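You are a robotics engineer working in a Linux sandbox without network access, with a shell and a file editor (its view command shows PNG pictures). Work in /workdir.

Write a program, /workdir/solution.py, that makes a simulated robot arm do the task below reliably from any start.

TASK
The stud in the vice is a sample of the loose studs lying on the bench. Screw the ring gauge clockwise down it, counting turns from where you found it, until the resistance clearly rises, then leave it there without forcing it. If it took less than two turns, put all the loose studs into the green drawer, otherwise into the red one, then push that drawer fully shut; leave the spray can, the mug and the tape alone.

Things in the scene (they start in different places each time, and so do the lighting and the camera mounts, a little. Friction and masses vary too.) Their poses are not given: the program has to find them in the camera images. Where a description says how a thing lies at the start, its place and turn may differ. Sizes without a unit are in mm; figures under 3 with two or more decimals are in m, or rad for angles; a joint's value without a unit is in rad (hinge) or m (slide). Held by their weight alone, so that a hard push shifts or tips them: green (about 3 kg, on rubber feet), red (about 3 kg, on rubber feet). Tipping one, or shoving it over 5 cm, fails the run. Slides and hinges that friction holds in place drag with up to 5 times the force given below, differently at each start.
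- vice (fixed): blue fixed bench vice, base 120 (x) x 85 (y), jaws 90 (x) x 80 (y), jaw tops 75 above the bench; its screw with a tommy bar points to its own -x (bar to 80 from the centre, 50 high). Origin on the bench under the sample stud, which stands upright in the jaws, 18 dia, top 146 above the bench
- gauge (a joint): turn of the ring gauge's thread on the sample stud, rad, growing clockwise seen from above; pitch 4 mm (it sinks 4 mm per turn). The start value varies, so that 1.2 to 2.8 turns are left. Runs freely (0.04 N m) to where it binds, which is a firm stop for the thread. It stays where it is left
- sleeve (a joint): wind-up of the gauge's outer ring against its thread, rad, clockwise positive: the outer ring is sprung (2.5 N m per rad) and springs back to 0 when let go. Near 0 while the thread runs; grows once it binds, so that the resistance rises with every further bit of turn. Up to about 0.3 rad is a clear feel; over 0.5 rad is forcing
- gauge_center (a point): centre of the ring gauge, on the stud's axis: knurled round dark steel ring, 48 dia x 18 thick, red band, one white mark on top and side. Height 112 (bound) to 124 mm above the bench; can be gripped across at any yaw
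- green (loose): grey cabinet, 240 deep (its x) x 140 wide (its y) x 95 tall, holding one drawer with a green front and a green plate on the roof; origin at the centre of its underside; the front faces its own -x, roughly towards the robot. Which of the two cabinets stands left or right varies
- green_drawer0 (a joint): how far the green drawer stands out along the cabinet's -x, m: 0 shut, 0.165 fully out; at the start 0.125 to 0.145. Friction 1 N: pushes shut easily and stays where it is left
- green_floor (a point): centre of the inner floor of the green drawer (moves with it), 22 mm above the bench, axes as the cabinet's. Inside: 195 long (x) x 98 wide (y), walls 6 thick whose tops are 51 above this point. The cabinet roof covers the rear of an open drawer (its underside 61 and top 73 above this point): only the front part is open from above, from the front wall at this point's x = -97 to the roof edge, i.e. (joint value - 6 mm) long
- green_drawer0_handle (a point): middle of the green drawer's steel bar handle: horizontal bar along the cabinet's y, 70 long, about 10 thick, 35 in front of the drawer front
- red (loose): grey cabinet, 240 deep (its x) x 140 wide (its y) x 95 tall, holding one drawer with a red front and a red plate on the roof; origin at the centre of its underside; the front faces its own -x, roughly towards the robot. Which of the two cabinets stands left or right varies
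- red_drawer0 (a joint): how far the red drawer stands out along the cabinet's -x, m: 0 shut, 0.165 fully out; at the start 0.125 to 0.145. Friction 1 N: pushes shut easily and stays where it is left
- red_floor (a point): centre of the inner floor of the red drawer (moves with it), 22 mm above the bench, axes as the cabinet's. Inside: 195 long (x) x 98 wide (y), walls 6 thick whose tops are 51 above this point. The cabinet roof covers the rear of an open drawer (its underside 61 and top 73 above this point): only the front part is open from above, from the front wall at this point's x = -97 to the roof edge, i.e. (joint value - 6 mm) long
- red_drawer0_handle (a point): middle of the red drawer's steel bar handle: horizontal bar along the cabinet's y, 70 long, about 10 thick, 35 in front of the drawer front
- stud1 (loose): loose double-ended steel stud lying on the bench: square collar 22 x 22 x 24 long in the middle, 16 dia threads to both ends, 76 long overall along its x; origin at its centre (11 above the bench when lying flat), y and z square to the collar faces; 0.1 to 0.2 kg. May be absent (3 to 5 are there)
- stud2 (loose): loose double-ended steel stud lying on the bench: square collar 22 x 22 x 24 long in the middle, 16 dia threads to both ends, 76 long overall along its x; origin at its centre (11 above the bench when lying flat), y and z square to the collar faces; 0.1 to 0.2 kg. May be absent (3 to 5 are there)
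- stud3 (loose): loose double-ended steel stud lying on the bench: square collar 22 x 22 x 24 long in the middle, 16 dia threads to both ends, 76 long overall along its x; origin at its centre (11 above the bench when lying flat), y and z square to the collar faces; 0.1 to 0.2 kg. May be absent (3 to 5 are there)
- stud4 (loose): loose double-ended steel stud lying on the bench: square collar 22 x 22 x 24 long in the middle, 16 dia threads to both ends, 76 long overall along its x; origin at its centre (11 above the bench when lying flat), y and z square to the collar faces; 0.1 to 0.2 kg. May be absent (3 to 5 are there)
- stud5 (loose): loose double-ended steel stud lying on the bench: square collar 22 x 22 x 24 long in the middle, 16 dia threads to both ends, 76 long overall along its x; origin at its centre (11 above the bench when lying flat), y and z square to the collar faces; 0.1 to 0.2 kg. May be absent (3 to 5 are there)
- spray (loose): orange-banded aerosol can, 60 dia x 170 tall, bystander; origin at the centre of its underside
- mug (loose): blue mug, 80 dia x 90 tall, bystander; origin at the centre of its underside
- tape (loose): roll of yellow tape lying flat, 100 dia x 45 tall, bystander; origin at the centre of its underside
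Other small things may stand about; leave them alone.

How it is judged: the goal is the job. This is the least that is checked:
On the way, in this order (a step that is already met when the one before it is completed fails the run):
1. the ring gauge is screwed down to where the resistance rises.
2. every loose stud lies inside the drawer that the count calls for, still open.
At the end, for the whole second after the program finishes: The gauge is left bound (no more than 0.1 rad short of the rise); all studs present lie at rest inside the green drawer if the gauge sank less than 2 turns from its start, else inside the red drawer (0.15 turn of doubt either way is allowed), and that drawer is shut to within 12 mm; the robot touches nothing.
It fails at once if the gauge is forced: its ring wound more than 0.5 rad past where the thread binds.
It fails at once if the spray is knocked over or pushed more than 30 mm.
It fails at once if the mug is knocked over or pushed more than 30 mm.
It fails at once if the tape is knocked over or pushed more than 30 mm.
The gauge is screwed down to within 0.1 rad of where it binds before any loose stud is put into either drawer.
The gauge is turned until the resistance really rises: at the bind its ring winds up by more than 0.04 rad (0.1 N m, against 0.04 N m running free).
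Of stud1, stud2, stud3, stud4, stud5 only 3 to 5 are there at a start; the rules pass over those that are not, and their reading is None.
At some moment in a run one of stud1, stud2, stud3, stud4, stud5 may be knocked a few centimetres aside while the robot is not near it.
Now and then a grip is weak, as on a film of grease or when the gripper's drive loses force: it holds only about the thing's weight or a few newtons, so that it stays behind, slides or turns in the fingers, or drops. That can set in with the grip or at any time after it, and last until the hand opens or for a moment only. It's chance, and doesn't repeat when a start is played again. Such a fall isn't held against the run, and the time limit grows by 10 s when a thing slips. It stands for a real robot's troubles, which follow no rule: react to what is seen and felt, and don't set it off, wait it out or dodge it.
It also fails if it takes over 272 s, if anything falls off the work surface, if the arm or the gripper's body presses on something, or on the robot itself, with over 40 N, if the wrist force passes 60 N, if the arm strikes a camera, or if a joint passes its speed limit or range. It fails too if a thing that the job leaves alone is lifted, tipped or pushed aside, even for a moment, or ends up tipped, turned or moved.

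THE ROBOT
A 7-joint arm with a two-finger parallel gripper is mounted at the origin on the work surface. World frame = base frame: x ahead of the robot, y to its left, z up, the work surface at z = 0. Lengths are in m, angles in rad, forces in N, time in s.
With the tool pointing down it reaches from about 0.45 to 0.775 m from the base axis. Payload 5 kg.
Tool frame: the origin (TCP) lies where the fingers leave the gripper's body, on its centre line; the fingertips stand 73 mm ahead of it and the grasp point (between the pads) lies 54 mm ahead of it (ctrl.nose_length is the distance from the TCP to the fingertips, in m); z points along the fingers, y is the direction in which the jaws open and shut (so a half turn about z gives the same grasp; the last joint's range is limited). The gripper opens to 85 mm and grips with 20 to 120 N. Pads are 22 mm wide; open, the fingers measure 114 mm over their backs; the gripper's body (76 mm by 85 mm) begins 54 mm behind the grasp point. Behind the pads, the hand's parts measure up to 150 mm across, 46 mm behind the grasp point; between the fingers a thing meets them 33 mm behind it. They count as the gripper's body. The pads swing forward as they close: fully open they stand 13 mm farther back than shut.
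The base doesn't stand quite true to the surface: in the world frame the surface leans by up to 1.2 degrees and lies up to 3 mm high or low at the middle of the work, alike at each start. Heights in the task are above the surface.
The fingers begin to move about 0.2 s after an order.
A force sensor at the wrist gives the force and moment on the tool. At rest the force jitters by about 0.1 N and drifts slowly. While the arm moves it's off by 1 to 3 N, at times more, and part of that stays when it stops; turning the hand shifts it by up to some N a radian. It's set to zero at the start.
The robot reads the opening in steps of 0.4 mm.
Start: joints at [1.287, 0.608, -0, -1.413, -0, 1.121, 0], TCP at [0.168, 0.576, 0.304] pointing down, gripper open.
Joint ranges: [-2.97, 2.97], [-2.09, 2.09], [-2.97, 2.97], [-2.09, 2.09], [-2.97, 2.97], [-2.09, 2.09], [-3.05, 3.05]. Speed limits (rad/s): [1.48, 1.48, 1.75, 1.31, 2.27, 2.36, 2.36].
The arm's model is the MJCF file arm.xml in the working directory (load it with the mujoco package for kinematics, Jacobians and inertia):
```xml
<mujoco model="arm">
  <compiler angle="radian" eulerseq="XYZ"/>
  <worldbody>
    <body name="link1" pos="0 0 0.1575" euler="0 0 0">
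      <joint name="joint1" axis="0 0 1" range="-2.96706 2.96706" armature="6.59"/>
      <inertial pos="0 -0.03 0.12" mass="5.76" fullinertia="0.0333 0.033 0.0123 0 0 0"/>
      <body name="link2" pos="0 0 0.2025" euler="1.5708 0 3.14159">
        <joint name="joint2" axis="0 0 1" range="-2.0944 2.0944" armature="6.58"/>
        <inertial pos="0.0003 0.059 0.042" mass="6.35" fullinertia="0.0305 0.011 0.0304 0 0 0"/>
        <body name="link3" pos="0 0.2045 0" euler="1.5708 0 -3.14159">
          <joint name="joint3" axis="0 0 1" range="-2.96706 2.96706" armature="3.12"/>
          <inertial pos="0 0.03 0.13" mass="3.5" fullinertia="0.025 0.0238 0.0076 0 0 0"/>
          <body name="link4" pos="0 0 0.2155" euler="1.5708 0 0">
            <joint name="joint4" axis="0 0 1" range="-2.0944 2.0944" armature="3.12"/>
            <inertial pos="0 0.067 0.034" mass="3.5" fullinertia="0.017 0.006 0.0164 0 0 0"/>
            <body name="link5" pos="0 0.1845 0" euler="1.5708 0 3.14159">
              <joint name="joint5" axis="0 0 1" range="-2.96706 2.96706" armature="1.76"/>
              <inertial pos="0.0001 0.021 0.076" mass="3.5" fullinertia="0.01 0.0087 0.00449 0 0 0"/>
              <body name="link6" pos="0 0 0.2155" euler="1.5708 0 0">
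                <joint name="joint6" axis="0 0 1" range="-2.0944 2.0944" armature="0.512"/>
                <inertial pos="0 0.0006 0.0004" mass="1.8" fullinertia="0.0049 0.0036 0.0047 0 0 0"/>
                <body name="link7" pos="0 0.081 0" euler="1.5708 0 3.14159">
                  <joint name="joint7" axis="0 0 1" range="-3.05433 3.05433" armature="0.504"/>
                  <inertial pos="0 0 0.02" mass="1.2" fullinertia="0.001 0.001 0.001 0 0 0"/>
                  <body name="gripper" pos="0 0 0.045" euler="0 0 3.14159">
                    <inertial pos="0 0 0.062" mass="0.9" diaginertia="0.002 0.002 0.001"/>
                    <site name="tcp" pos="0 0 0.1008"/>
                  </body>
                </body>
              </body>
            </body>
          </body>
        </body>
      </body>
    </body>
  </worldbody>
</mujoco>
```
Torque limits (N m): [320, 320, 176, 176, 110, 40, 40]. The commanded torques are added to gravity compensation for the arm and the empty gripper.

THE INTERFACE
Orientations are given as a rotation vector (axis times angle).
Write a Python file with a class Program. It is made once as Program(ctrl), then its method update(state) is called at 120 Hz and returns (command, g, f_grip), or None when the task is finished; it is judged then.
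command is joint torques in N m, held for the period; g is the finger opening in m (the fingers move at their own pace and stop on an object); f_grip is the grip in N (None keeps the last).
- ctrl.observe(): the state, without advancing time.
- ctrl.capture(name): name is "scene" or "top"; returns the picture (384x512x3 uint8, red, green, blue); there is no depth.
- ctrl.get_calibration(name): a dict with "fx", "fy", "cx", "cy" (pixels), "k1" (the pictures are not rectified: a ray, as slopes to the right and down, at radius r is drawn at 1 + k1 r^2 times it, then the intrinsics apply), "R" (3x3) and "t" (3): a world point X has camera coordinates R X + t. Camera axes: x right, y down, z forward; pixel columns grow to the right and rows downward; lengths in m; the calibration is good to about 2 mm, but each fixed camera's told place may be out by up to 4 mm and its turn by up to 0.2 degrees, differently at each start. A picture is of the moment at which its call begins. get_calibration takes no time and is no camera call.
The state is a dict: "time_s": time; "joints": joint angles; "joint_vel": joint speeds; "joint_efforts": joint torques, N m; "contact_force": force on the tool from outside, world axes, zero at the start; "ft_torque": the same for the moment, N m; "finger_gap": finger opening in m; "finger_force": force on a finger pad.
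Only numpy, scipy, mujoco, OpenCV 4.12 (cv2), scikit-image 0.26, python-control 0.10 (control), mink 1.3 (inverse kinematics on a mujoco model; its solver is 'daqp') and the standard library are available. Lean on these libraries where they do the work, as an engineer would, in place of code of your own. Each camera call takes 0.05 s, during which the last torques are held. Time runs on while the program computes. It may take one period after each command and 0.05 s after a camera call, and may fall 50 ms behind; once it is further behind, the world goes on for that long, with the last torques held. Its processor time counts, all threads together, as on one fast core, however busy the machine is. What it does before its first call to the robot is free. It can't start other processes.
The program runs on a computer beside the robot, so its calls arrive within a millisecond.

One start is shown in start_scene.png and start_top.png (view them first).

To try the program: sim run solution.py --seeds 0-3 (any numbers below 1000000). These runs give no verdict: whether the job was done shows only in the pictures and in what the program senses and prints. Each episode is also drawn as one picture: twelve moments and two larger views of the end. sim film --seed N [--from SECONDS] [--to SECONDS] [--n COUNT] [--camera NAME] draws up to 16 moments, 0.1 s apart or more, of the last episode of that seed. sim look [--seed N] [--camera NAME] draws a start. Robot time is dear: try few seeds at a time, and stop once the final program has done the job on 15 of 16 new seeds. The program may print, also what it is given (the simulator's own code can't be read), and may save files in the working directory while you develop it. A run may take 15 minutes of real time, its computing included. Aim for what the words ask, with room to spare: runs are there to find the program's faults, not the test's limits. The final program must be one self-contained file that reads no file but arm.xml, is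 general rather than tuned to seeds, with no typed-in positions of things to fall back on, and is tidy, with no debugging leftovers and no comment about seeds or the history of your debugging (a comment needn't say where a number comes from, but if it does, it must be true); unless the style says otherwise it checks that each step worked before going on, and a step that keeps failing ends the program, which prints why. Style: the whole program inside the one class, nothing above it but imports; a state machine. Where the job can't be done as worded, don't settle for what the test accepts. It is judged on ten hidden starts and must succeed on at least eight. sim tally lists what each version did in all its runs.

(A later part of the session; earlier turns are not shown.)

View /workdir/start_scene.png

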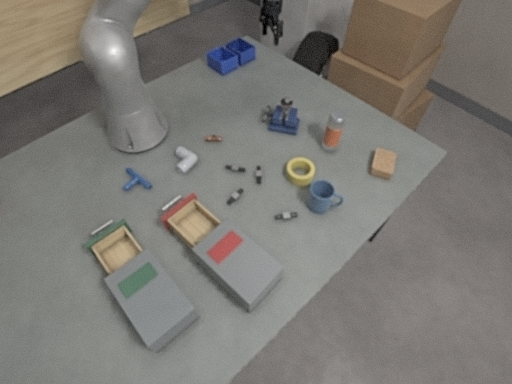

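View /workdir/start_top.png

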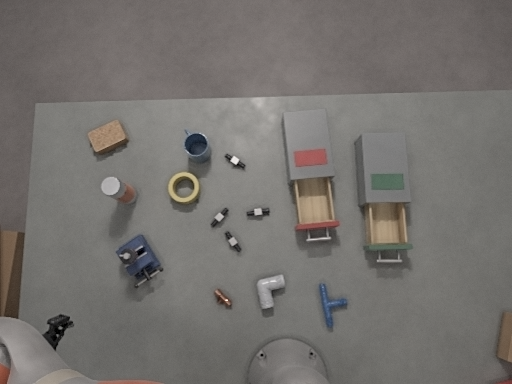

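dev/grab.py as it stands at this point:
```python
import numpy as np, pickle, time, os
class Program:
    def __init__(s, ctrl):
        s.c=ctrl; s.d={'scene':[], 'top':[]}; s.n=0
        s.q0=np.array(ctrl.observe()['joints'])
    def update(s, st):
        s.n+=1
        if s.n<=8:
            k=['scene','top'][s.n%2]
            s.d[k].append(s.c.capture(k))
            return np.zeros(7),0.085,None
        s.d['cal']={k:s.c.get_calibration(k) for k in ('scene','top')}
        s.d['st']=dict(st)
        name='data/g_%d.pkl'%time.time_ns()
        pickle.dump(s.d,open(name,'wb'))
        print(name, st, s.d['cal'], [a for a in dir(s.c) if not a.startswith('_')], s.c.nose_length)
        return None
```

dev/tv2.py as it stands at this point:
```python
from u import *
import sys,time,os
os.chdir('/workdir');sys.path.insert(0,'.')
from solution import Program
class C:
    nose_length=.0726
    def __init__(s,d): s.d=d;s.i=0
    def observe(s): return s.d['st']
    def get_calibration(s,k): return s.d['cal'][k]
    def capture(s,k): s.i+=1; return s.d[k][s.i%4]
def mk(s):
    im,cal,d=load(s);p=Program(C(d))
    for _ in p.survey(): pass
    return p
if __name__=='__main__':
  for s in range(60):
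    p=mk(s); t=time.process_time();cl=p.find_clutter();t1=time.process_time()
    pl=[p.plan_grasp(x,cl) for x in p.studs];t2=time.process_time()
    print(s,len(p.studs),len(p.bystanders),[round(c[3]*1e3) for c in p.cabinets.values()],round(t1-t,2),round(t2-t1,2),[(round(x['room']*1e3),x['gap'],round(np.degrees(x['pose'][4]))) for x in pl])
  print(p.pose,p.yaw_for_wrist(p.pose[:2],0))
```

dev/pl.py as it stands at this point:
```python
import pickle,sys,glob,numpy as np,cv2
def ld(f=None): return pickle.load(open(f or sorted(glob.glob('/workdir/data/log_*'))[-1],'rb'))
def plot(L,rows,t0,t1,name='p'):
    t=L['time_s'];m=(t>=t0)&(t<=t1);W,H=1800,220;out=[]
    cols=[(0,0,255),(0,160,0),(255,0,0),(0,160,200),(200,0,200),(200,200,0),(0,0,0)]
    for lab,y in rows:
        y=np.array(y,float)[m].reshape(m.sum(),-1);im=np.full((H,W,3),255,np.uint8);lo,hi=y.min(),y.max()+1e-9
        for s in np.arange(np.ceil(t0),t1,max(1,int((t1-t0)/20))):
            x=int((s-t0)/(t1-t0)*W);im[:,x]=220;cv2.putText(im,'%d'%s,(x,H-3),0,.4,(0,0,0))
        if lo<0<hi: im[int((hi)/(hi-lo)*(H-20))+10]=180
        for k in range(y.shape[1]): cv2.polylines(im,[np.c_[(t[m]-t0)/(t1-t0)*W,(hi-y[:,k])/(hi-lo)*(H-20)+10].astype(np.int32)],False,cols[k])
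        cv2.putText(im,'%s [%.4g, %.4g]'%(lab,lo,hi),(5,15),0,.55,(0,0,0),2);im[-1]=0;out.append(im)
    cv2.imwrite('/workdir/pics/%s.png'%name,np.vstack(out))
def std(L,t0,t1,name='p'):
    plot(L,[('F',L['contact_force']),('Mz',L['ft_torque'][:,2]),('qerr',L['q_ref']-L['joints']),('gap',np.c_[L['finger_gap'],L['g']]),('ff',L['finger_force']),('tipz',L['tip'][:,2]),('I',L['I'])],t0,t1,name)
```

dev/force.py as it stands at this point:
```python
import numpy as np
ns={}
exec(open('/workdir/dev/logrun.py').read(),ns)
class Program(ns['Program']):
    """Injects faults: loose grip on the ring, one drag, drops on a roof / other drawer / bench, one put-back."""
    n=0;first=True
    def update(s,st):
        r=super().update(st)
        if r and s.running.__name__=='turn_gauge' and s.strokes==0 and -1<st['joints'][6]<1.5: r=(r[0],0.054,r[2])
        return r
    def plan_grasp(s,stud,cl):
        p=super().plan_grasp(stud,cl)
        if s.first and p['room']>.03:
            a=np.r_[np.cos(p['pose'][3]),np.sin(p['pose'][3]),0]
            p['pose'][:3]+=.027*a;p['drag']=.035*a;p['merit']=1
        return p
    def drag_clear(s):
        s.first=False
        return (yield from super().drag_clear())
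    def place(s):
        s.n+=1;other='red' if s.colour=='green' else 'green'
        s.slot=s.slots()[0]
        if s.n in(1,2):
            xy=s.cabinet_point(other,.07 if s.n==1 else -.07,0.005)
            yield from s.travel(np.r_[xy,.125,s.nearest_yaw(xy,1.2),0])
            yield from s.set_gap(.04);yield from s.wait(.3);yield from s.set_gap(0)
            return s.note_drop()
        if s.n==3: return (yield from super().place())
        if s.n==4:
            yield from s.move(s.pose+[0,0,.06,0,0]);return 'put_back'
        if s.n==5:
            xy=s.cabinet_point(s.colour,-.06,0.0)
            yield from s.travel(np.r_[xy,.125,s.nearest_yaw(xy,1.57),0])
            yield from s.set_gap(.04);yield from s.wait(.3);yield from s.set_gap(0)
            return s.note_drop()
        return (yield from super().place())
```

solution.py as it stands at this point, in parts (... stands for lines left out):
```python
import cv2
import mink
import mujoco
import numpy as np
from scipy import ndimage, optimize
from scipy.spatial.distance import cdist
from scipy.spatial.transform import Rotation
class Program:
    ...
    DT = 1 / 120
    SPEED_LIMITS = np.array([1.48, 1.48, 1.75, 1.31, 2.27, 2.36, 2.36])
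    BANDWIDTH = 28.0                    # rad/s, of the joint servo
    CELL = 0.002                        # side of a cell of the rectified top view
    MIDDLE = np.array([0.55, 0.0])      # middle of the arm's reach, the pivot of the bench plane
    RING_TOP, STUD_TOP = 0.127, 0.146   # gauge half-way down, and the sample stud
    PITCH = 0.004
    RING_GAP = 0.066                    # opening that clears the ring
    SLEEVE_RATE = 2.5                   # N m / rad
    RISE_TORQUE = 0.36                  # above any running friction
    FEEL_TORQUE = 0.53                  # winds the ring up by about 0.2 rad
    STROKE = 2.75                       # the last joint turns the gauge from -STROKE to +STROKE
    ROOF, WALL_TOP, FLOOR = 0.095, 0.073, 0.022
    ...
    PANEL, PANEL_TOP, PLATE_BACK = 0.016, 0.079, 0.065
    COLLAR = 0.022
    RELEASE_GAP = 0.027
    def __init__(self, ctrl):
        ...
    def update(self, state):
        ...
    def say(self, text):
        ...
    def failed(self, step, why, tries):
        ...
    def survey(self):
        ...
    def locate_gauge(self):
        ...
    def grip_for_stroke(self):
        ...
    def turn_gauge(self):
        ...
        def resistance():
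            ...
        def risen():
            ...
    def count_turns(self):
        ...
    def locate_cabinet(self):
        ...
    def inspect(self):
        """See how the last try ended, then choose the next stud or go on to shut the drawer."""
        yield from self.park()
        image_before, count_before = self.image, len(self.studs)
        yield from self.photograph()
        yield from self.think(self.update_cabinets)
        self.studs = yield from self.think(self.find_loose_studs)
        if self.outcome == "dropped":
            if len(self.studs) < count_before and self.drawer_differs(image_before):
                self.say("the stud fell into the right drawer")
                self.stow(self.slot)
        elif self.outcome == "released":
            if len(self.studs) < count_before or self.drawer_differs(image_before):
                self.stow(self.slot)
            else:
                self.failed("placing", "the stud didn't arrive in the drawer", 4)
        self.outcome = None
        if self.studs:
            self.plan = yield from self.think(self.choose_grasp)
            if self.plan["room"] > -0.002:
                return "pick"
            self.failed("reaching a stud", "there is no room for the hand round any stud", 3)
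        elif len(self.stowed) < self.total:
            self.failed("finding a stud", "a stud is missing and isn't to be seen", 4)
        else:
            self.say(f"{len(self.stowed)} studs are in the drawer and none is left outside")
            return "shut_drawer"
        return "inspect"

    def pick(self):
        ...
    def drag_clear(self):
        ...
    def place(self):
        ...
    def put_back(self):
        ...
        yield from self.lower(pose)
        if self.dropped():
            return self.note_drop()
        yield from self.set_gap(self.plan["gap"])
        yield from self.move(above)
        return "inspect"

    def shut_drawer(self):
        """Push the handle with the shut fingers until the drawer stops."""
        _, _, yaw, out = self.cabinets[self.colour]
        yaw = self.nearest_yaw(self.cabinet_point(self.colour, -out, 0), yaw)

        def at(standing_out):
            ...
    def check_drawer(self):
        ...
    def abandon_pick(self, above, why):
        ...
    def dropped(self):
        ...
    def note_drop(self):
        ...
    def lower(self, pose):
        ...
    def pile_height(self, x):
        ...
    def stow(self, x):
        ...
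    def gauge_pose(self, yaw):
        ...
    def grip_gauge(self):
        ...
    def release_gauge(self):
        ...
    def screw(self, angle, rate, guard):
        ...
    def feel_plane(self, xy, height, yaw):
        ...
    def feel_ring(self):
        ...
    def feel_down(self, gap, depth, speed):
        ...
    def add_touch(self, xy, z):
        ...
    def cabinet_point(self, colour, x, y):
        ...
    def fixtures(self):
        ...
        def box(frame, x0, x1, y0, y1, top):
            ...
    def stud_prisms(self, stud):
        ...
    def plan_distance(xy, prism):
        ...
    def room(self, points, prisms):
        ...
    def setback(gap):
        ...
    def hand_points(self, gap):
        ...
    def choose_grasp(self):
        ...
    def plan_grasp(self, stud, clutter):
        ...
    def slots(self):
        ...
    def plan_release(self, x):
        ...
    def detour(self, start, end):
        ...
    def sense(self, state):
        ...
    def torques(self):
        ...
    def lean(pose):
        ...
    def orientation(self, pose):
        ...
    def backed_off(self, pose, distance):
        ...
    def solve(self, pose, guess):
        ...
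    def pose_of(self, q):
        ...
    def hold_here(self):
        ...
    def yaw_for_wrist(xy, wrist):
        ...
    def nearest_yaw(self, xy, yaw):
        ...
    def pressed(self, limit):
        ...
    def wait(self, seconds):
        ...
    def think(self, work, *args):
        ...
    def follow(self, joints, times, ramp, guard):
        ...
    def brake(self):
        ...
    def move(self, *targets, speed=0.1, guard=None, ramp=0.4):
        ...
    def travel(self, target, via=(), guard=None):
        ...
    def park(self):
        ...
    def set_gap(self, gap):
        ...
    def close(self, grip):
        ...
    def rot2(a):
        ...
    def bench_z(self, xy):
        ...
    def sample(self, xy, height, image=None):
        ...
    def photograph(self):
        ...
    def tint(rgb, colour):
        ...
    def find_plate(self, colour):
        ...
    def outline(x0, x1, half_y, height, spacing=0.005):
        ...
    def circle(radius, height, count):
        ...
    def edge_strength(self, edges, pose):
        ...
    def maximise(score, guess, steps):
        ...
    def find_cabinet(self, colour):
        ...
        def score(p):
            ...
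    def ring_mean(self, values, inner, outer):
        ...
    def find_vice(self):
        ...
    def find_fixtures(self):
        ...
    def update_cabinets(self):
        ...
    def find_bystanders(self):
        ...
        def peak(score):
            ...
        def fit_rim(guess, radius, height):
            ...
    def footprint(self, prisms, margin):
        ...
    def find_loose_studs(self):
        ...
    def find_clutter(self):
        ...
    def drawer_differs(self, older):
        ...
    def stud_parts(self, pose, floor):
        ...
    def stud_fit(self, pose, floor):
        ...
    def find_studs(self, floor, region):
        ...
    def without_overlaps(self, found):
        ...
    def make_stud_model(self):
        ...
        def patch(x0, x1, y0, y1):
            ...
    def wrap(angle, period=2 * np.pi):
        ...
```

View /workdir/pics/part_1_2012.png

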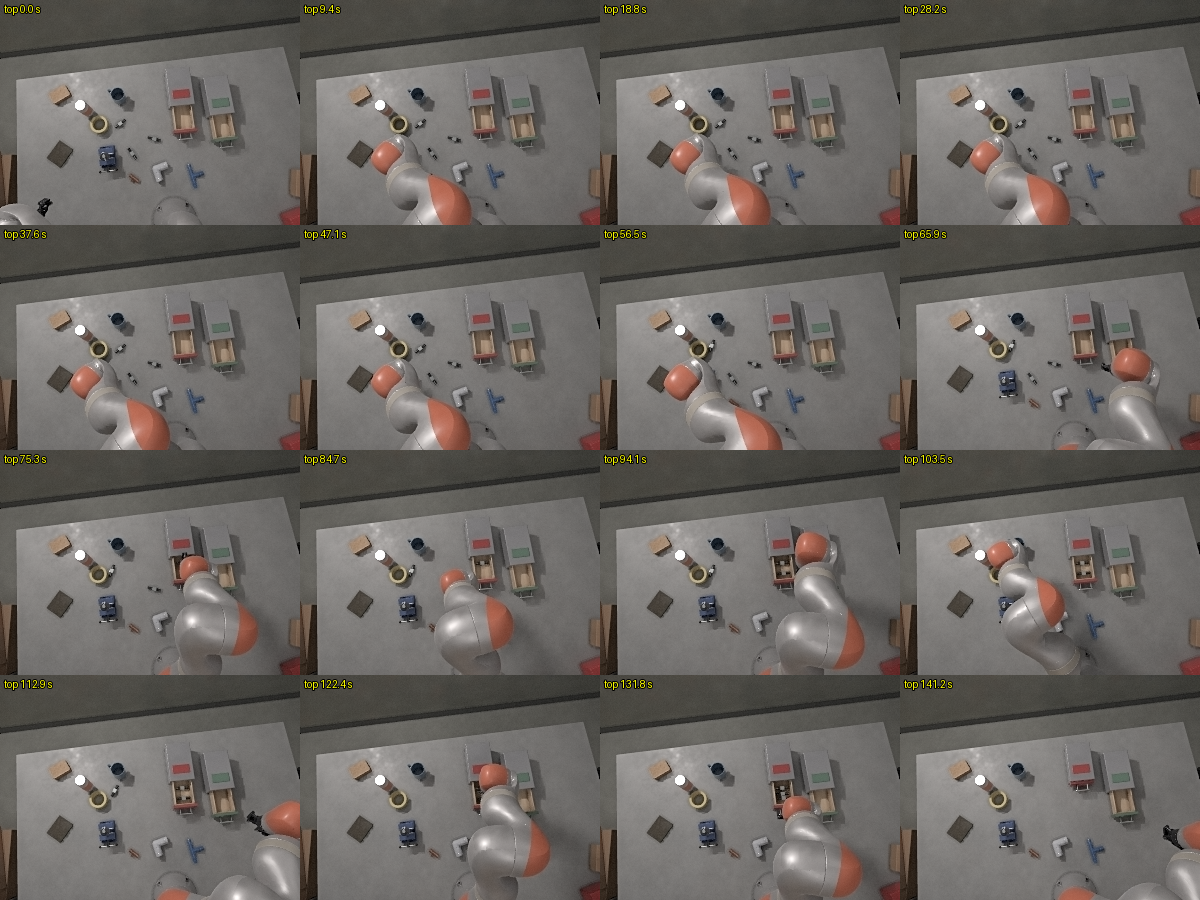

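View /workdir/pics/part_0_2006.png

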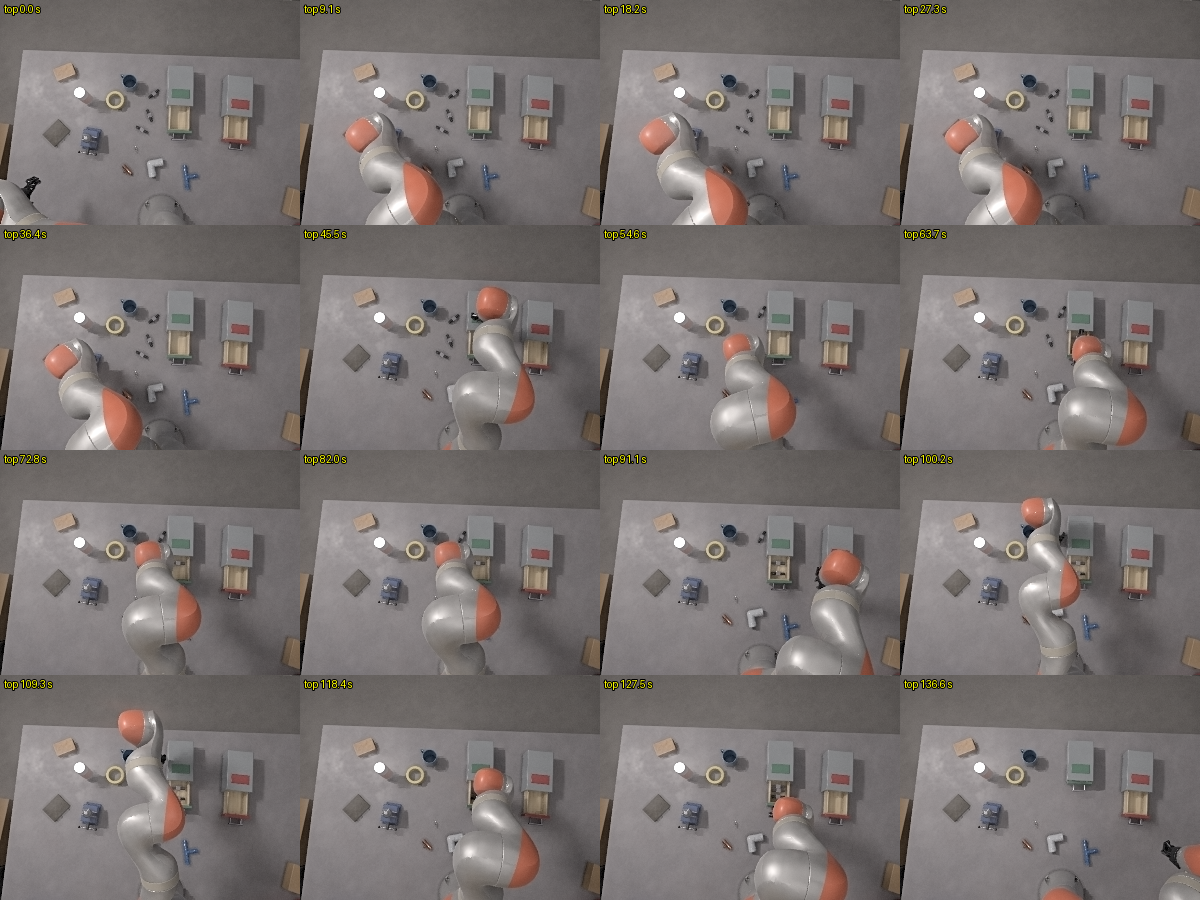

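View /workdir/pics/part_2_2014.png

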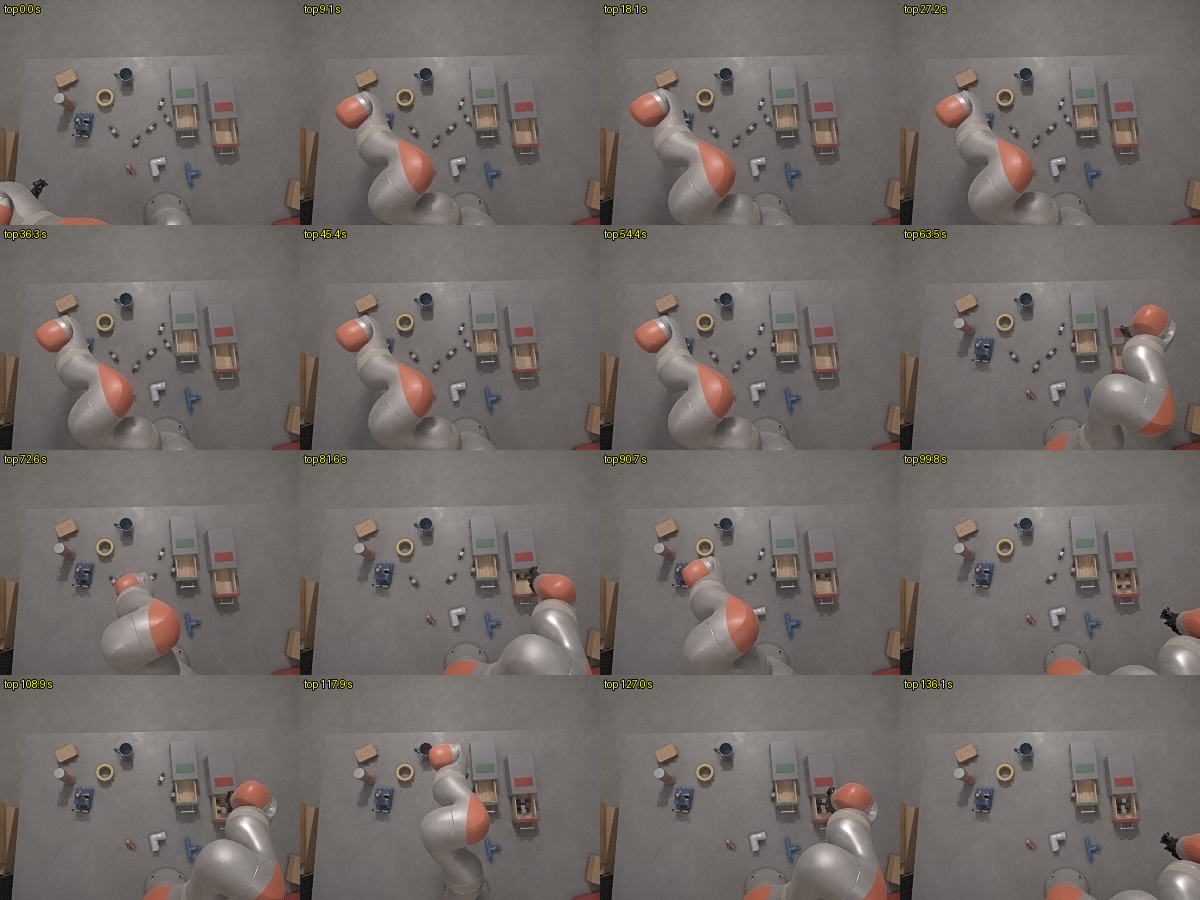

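```bash
cd /workdir; sim film --seed 2012 --camera top --from 47 --to 57 --n 16; sim film --seed 2012 --camera top --from 96 --to 111 --n 16; python - <<'E'
import cv2,glob,numpy as np
def frames(f,n): 
    im=cv2.imread(f).astype(float);return [im[225*(k//4):225*(k//4+1),300*(k%4):300*(k%4+1)] for k in range(n)]
def tape(fr):
    r=fr[108:140,84:112];w=np.clip(np.minimum(r[...,2],r[...,1])-r[...,0]-25,0,15);y,x=np.mgrid[:32,:28]
    return np.round([(w*x).sum()/w.sum(),(w*y).sum()/w.sum(),w.sum()/15],2).tolist()
for f in sorted(glob.glob('pics/part_*_2012.png')):
    print(f);print([tape(x) for x in frames(f,16)])
# start against end for the things left alone, in every run of the batch
T=[]
for s in range(2000,2016):
    F=frames(glob.glob('pics/film_*_%d.png'%s)[0],12);d=(F[11]-F[0])[20:170,70:260]
    t=cv2.resize(np.clip(128+2.5*d,0,255).astype(np.uint8),None,fx=2.5,fy=2.5);cv2.putText(t,str(s),(5,25),0,.8,(0,255,255),2);T.append(t)
cv2.imwrite('pics/a.png',np.vstack([np.hstack(T[i:i+4]) for i in range(0,16,4)]))
E
```

View /workdir/pics/a.png

```text
picture: /workdir/pics/part_3_2012.png
picture: /workdir/pics/part_4_2012.png
pics/part_1_2012.png
[[14.9, 18.74, 17.73], [14.29, 18.6, 10.4], [14.49, 18.42, 10.2], [14.48, 18.33, 10.73], [14.48, 18.45, 10.0], [14.45, 18.32, 10.07], [16.74, 17.95, 12.53], [14.94, 19.17, 21.47], [15.1, 19.14, 18.13], [15.0, 18.91, 18.73], [15.03, 19.26, 17.4], [7.91, 19.06, 3.6], [14.88, 18.84, 23.33], [14.83, 19.11, 17.0], [14.93, 18.9, 19.0], [14.88, 18.89, 21.33]]
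pics/part_3_2012.png
[[14.45, 18.35, 10.13], [14.31, 18.51, 10.27], [14.36, 18.39, 10.0], [14.84, 18.5, 10.8], [15.53, 18.34, 9.93], [15.32, 18.56, 9.67], [15.2, 18.53, 9.6], [15.38, 18.58, 9.73], [15.28, 18.65, 10.07], [15.44, 18.69, 10.27], [15.41, 18.61, 10.47], [15.44, 18.59, 10.53], [15.43, 18.47, 10.47], [15.88, 18.14, 13.2], [16.41, 18.22, 13.67], [7.21, 16.76, 2.27]]
pics/part_4_2012.png
[[14.93, 18.98, 22.53], [14.91, 18.98, 22.6], [14.91, 18.98, 22.6], [14.97, 18.98, 23.53], [14.74, 18.98, 19.27], [7.28, 18.36, 2.4], [7.65, 18.96, 3.07], [7.93, 19.04, 3.6], [7.93, 19.04, 3.6], [7.88, 19.07, 3.93], [10.22, 20.84, 6.8], [11.03, 21.19, 7.87], [10.41, 20.98, 6.33], [15.3, 19.54, 16.53], [14.86, 18.97, 20.2], [14.9, 18.87, 22.33]]
```

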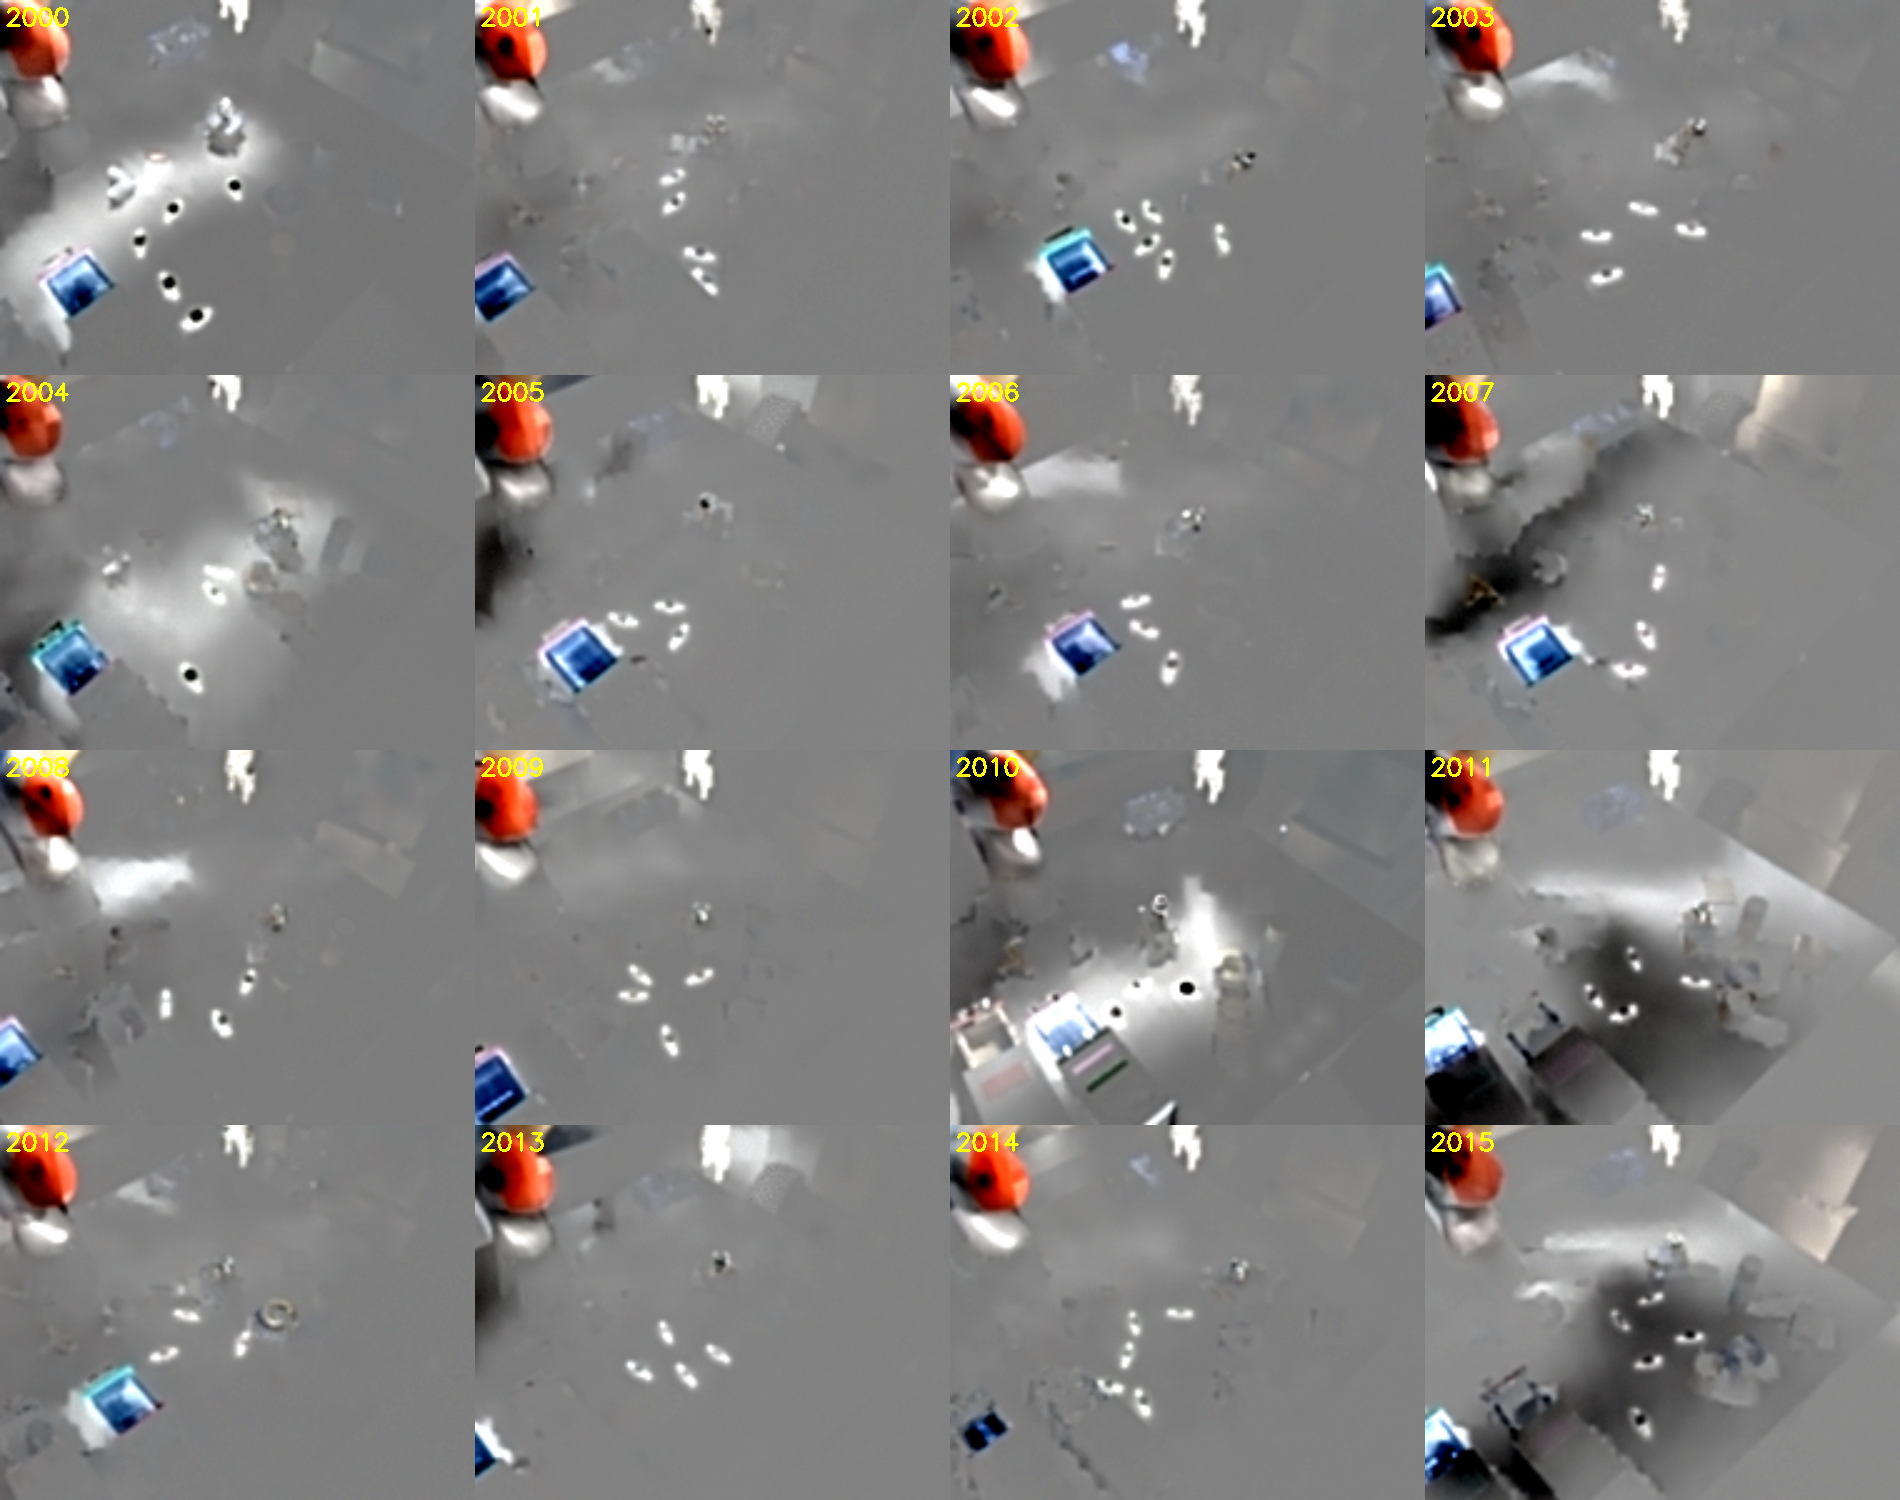

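```bash
cd /workdir; sim film --seed 2010 --camera top --from 98 --to 113 --n 16; python - <<'E'
import cv2,glob,numpy as np
def frames(f): 
    im=cv2.imread(f).astype(float);return [im[225*(k//4):225*(k//4+1),300*(k%4):300*(k%4+1)] for k in range(16)]
A=frames('pics/part_3_2012.png');B=frames('pics/part_4_2012.png');C=frames(glob.glob('pics/part_*_2010.png')[0]);Z=frames('pics/part_1_2012.png')
def row(a,b,box,lab):
    t=[cv2.resize(np.clip(x[box],0,255).astype(np.uint8),(480,360),interpolation=cv2.INTER_CUBIC) for x in(a,b,128+2.5*(b-a))]
    cv2.putText(t[0],lab,(5,25),0,.7,(0,255,255),2);return np.hstack(t)
box=np.s_[95:149,70:142]
cv2.imwrite('pics/a.png',np.vstack([row(A[0],A[8],box,'2012: 47 s / 52 s (knock)'),row(B[1],B[15],box,'2012: 97 s / 111 s (drag)'),row(B[1],Z[15],box,'2012: 97 s / end'),row(C[0],C[15],np.s_[55:160,130:270],'2010: 98 s / end')]))
E
```

View /workdir/pics/a.png

```text
picture: /workdir/pics/part_5_2010.png
```

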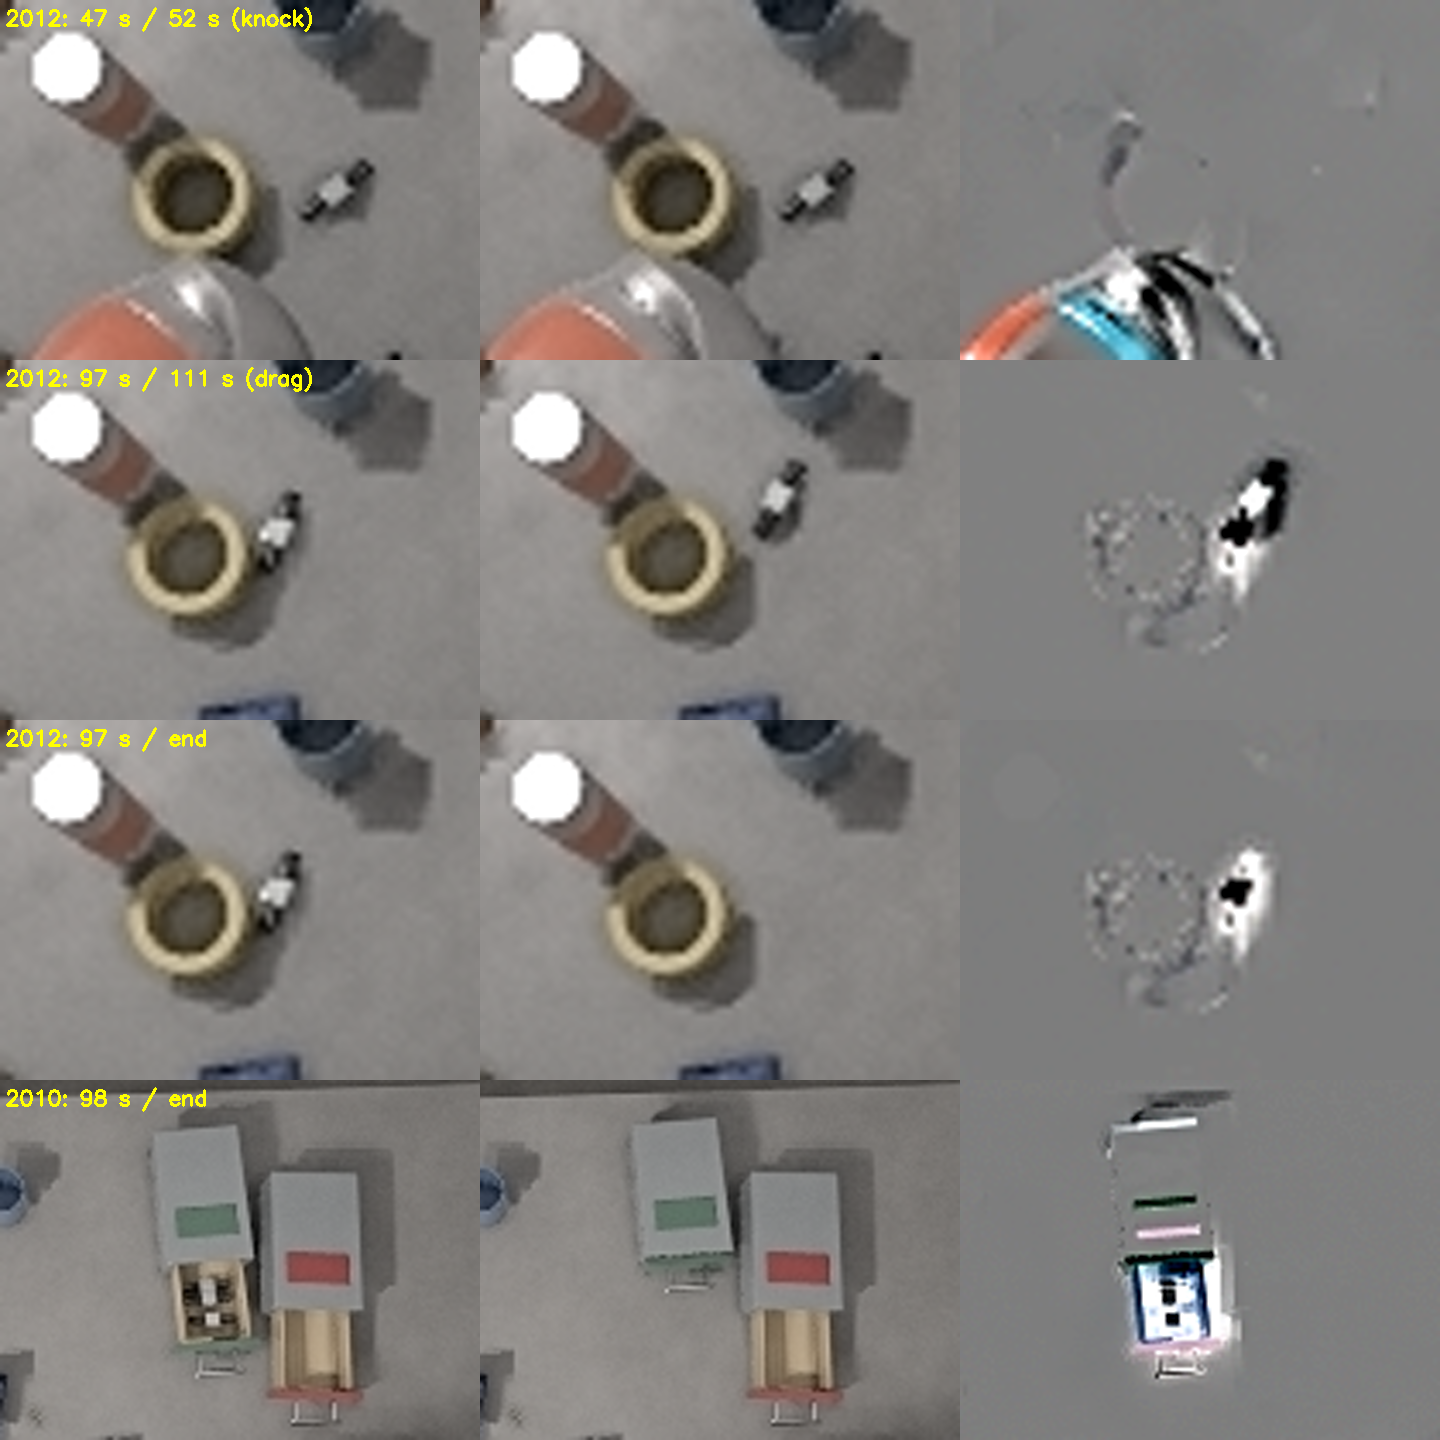

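```bash
cd /workdir; cp solution.py dev/v5.py; python - <<'E'
import sys;sys.path.insert(0,'dev')
from pl import *
for f in sorted(glob.glob('data/log_*')):
    d=ld(f);L=d['L'];m=np.nonzero(L['name']=='shut_drawer')[0];c=min(d['cab'].values(),key=lambda c:c[3]);u=np.array([np.cos(c[2]),np.sin(c[2])])
    so=-((L['tip'][m,:2]-c[:2])@u)-.067;low=np.nonzero(L['tip'][m,2]<L['tip'][m,2].min()+.0025)[0]
    F=-(L['contact_force'][m,:2]-L['contact_force'][m[low[0]],:2])@u;k=low[0];e=so.argmin()
    print('stop at',round(so[e]*1e3,1),'peak early',F[k:e-150].max().round(1),[(round(so[i]*1e3),round(float(F[i]),1)) for i in list(range(k,e-40,45))+list(range(e-40,e,5))])
E
cat > dev/peek.py <<'E'
ns={}
exec(open('/workdir/dev/logrun.py').read(),ns)
class Program(ns['Program']):
    def pick(s):
        return None
        yield
E
mkdir -p data/old; mv data/log_* data/old/
sim run dev/grab.py --seeds 2010,2013,2014 | grep -E "^seed.*ran|data/" | cut -c1-40 | paste - - | sed -E 's/seed ([0-9]+):.*(data\/g_[0-9]+.pkl).*/mv \2 data\/s\1.pkl/' | sh
sim run dev/peek.py --seeds 2014 | cut -c1-150
cd dev; python - <<'E'
from pl import ld
from tv2 import *
p=mk(2013)
for k in p.cabinets: print(k,p.cabinets[k].round(3),p.sample(p.cabinet_point(k,.065,0)[None,None],.095).round(2))
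a=p.sample(np.moveaxis(np.mgrid[.85:.35:-.001,0:-.5:-.001],0,-1),.095)*100
d=ld();p=mk(2014);P=d['P'][-1];p.image=P['im'].astype(np.float32);p.plane=P['plane'];p.shift=P['shift'];p.colour='red';p.tip=d['L']['tip'][-1];p.update_cabinets()
c=p.cabinet_point('green',-.06,.05);b=p.sample(np.moveaxis(np.mgrid[.1:-.1:-.0004,.1:-.1:-.0004],0,-1)[:500,:500]+c,.015)*150
save('a',[a[:500,:500],b],2);print(p.cabinets)
om=Program.maximise
def mx(score,g,st):
    r=om(score,g,st);parts=p.stud_parts(r[0],0);th,co=np.log(parts[:2].max(2)+.05)
    if np.linalg.norm(r[0][:2]-c)<.07: print(r[0].round(3),np.round([r[1],(co-th).min(),np.ptp(co),np.ptp(parts[0],axis=1).max()],2),np.ptp(parts[0],axis=1).round(2))
    return r
p.maximise=mx;print(np.round(p.find_loose_studs(),3))
E
```

View /workdir/pics/a.png

```text
stop at 1.2 peak early 7.0 [(161, 0.0), (160, 0.0), (148, -0.4), (133, 4.0), (118, 3.7), (103, 3.5), (88, 3.8), (73, 3.6), (58, 4.0), (43, 3.7), (28, 3.7), (14, 2.7), (11, 4.0), (7, 3.5), (3, 3.6), (3, 3.9), (2, 3.7), (2, 3.4), (1, 3.5), (1, 7.9), (1, 9.8), (1, 12.4)]
stop at -1.9 peak early 6.6 [(146, 0.0), (146, 0.3), (134, 0.5), (119, 2.9), (104, 3.5), (89, 3.0), (74, 3.6), (59, 3.2), (44, 3.7), (29, 2.9), (14, 2.3), (11, 3.8), (7, 3.2), (2, 3.2), (0, 3.4), (0, 3.2), (-1, 3.3), (-1, 3.1), (-2, 3.2), (-2, 7.9), (-2, 10.0), (-2, 12.4)]
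stop at -0.4 peak early 8.0 [(139, 0.0), (139, 0.4), (127, 0.4), (112, 5.2), (97, 5.2), (82, 4.9), (66, 5.0), (51, 4.3), (37, 4.9), (21, 5.1), (11, 4.5), (9, 4.4), (4, 4.4), (2, 4.8), (2, 4.7), (1, 5.0), (1, 4.7), (0, 4.8), (0, 8.6), (0, 9.9), (0, 12.6)]
stop at -0.7 peak early 5.7 [(159, 0.0), (159, 0.3), (147, -0.0), (132, 2.0), (117, 2.3), (102, 2.6), (87, 2.1), (72, 1.9), (57, 2.0), (42, 2.3), (27, 2.3), (13, 1.1), (11, 2.5), (6, 1.8), (2, 2.2), (1, 2.4), (1, 2.2), (0, 2.0), (0, 2.0), (-1, 3.6), (-1, 6.3), (-1, 8.8), (-1, 11.7)]
seed 2014: ran (69.63 s, 1.07 s of it while the program computed)
  peaks (forces smoothed over 0.04 s; joint_speed as a share of its limit): {'wrist_N': 5.42, 'joint_speed': 0.72}
  printed:
    [  1.4 s] found the vice, both cabinets and 5 studs
    [ 53.9 s] the resistance rose to 0.52 N m
    [ 59.7 s] bound after 2.63 turns (2.63 by the wrist, 2.61 by depth): the studs go into the red drawer
    /workdir/data/log_1799226150068539053.pkl plane [ 0.0022 -0.0004  0.0012] shift [0.0033 0.0025] [[0.5189, 0.4591, 0.0028], [0.5589, -0.3277, 0.001
seed 2014 drawn, picture: /workdir/pics/film_99_2014.png
1 run
[  0.5 s] found the vice, both cabinets and 4 studs
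green [ 0.545 -0.419  0.076  0.135] [[[1.64 1.69 1.65]]]
red [ 0.566 -0.21  -0.004  0.142] [[[1.35 1.02 1.01]]]
[  0.5 s] found the vice, both cabinets and 5 studs
{'green': array([ 0.60288619, -0.11714609,  0.04666497,  0.12371319]), 'red': array([ 0.52199515, -0.3271937 ,  0.06259074,  0.13562326])}
[ 0.53  -0.052 -0.157] [1.34 0.69 0.11 0.08] [0.03 0.08 0.01 0.02]
[ 0.51  -0.08   1.619] [ 0.67 -0.1   0.08  0.33] [0.04 0.04 0.33 0.33]
[[0.408 0.162 2.602 0.   ]
 [0.627 0.013 2.784 0.   ]
 [0.47  0.291 0.732 0.   ]
 [0.485 0.075 2.249 0.   ]]
```

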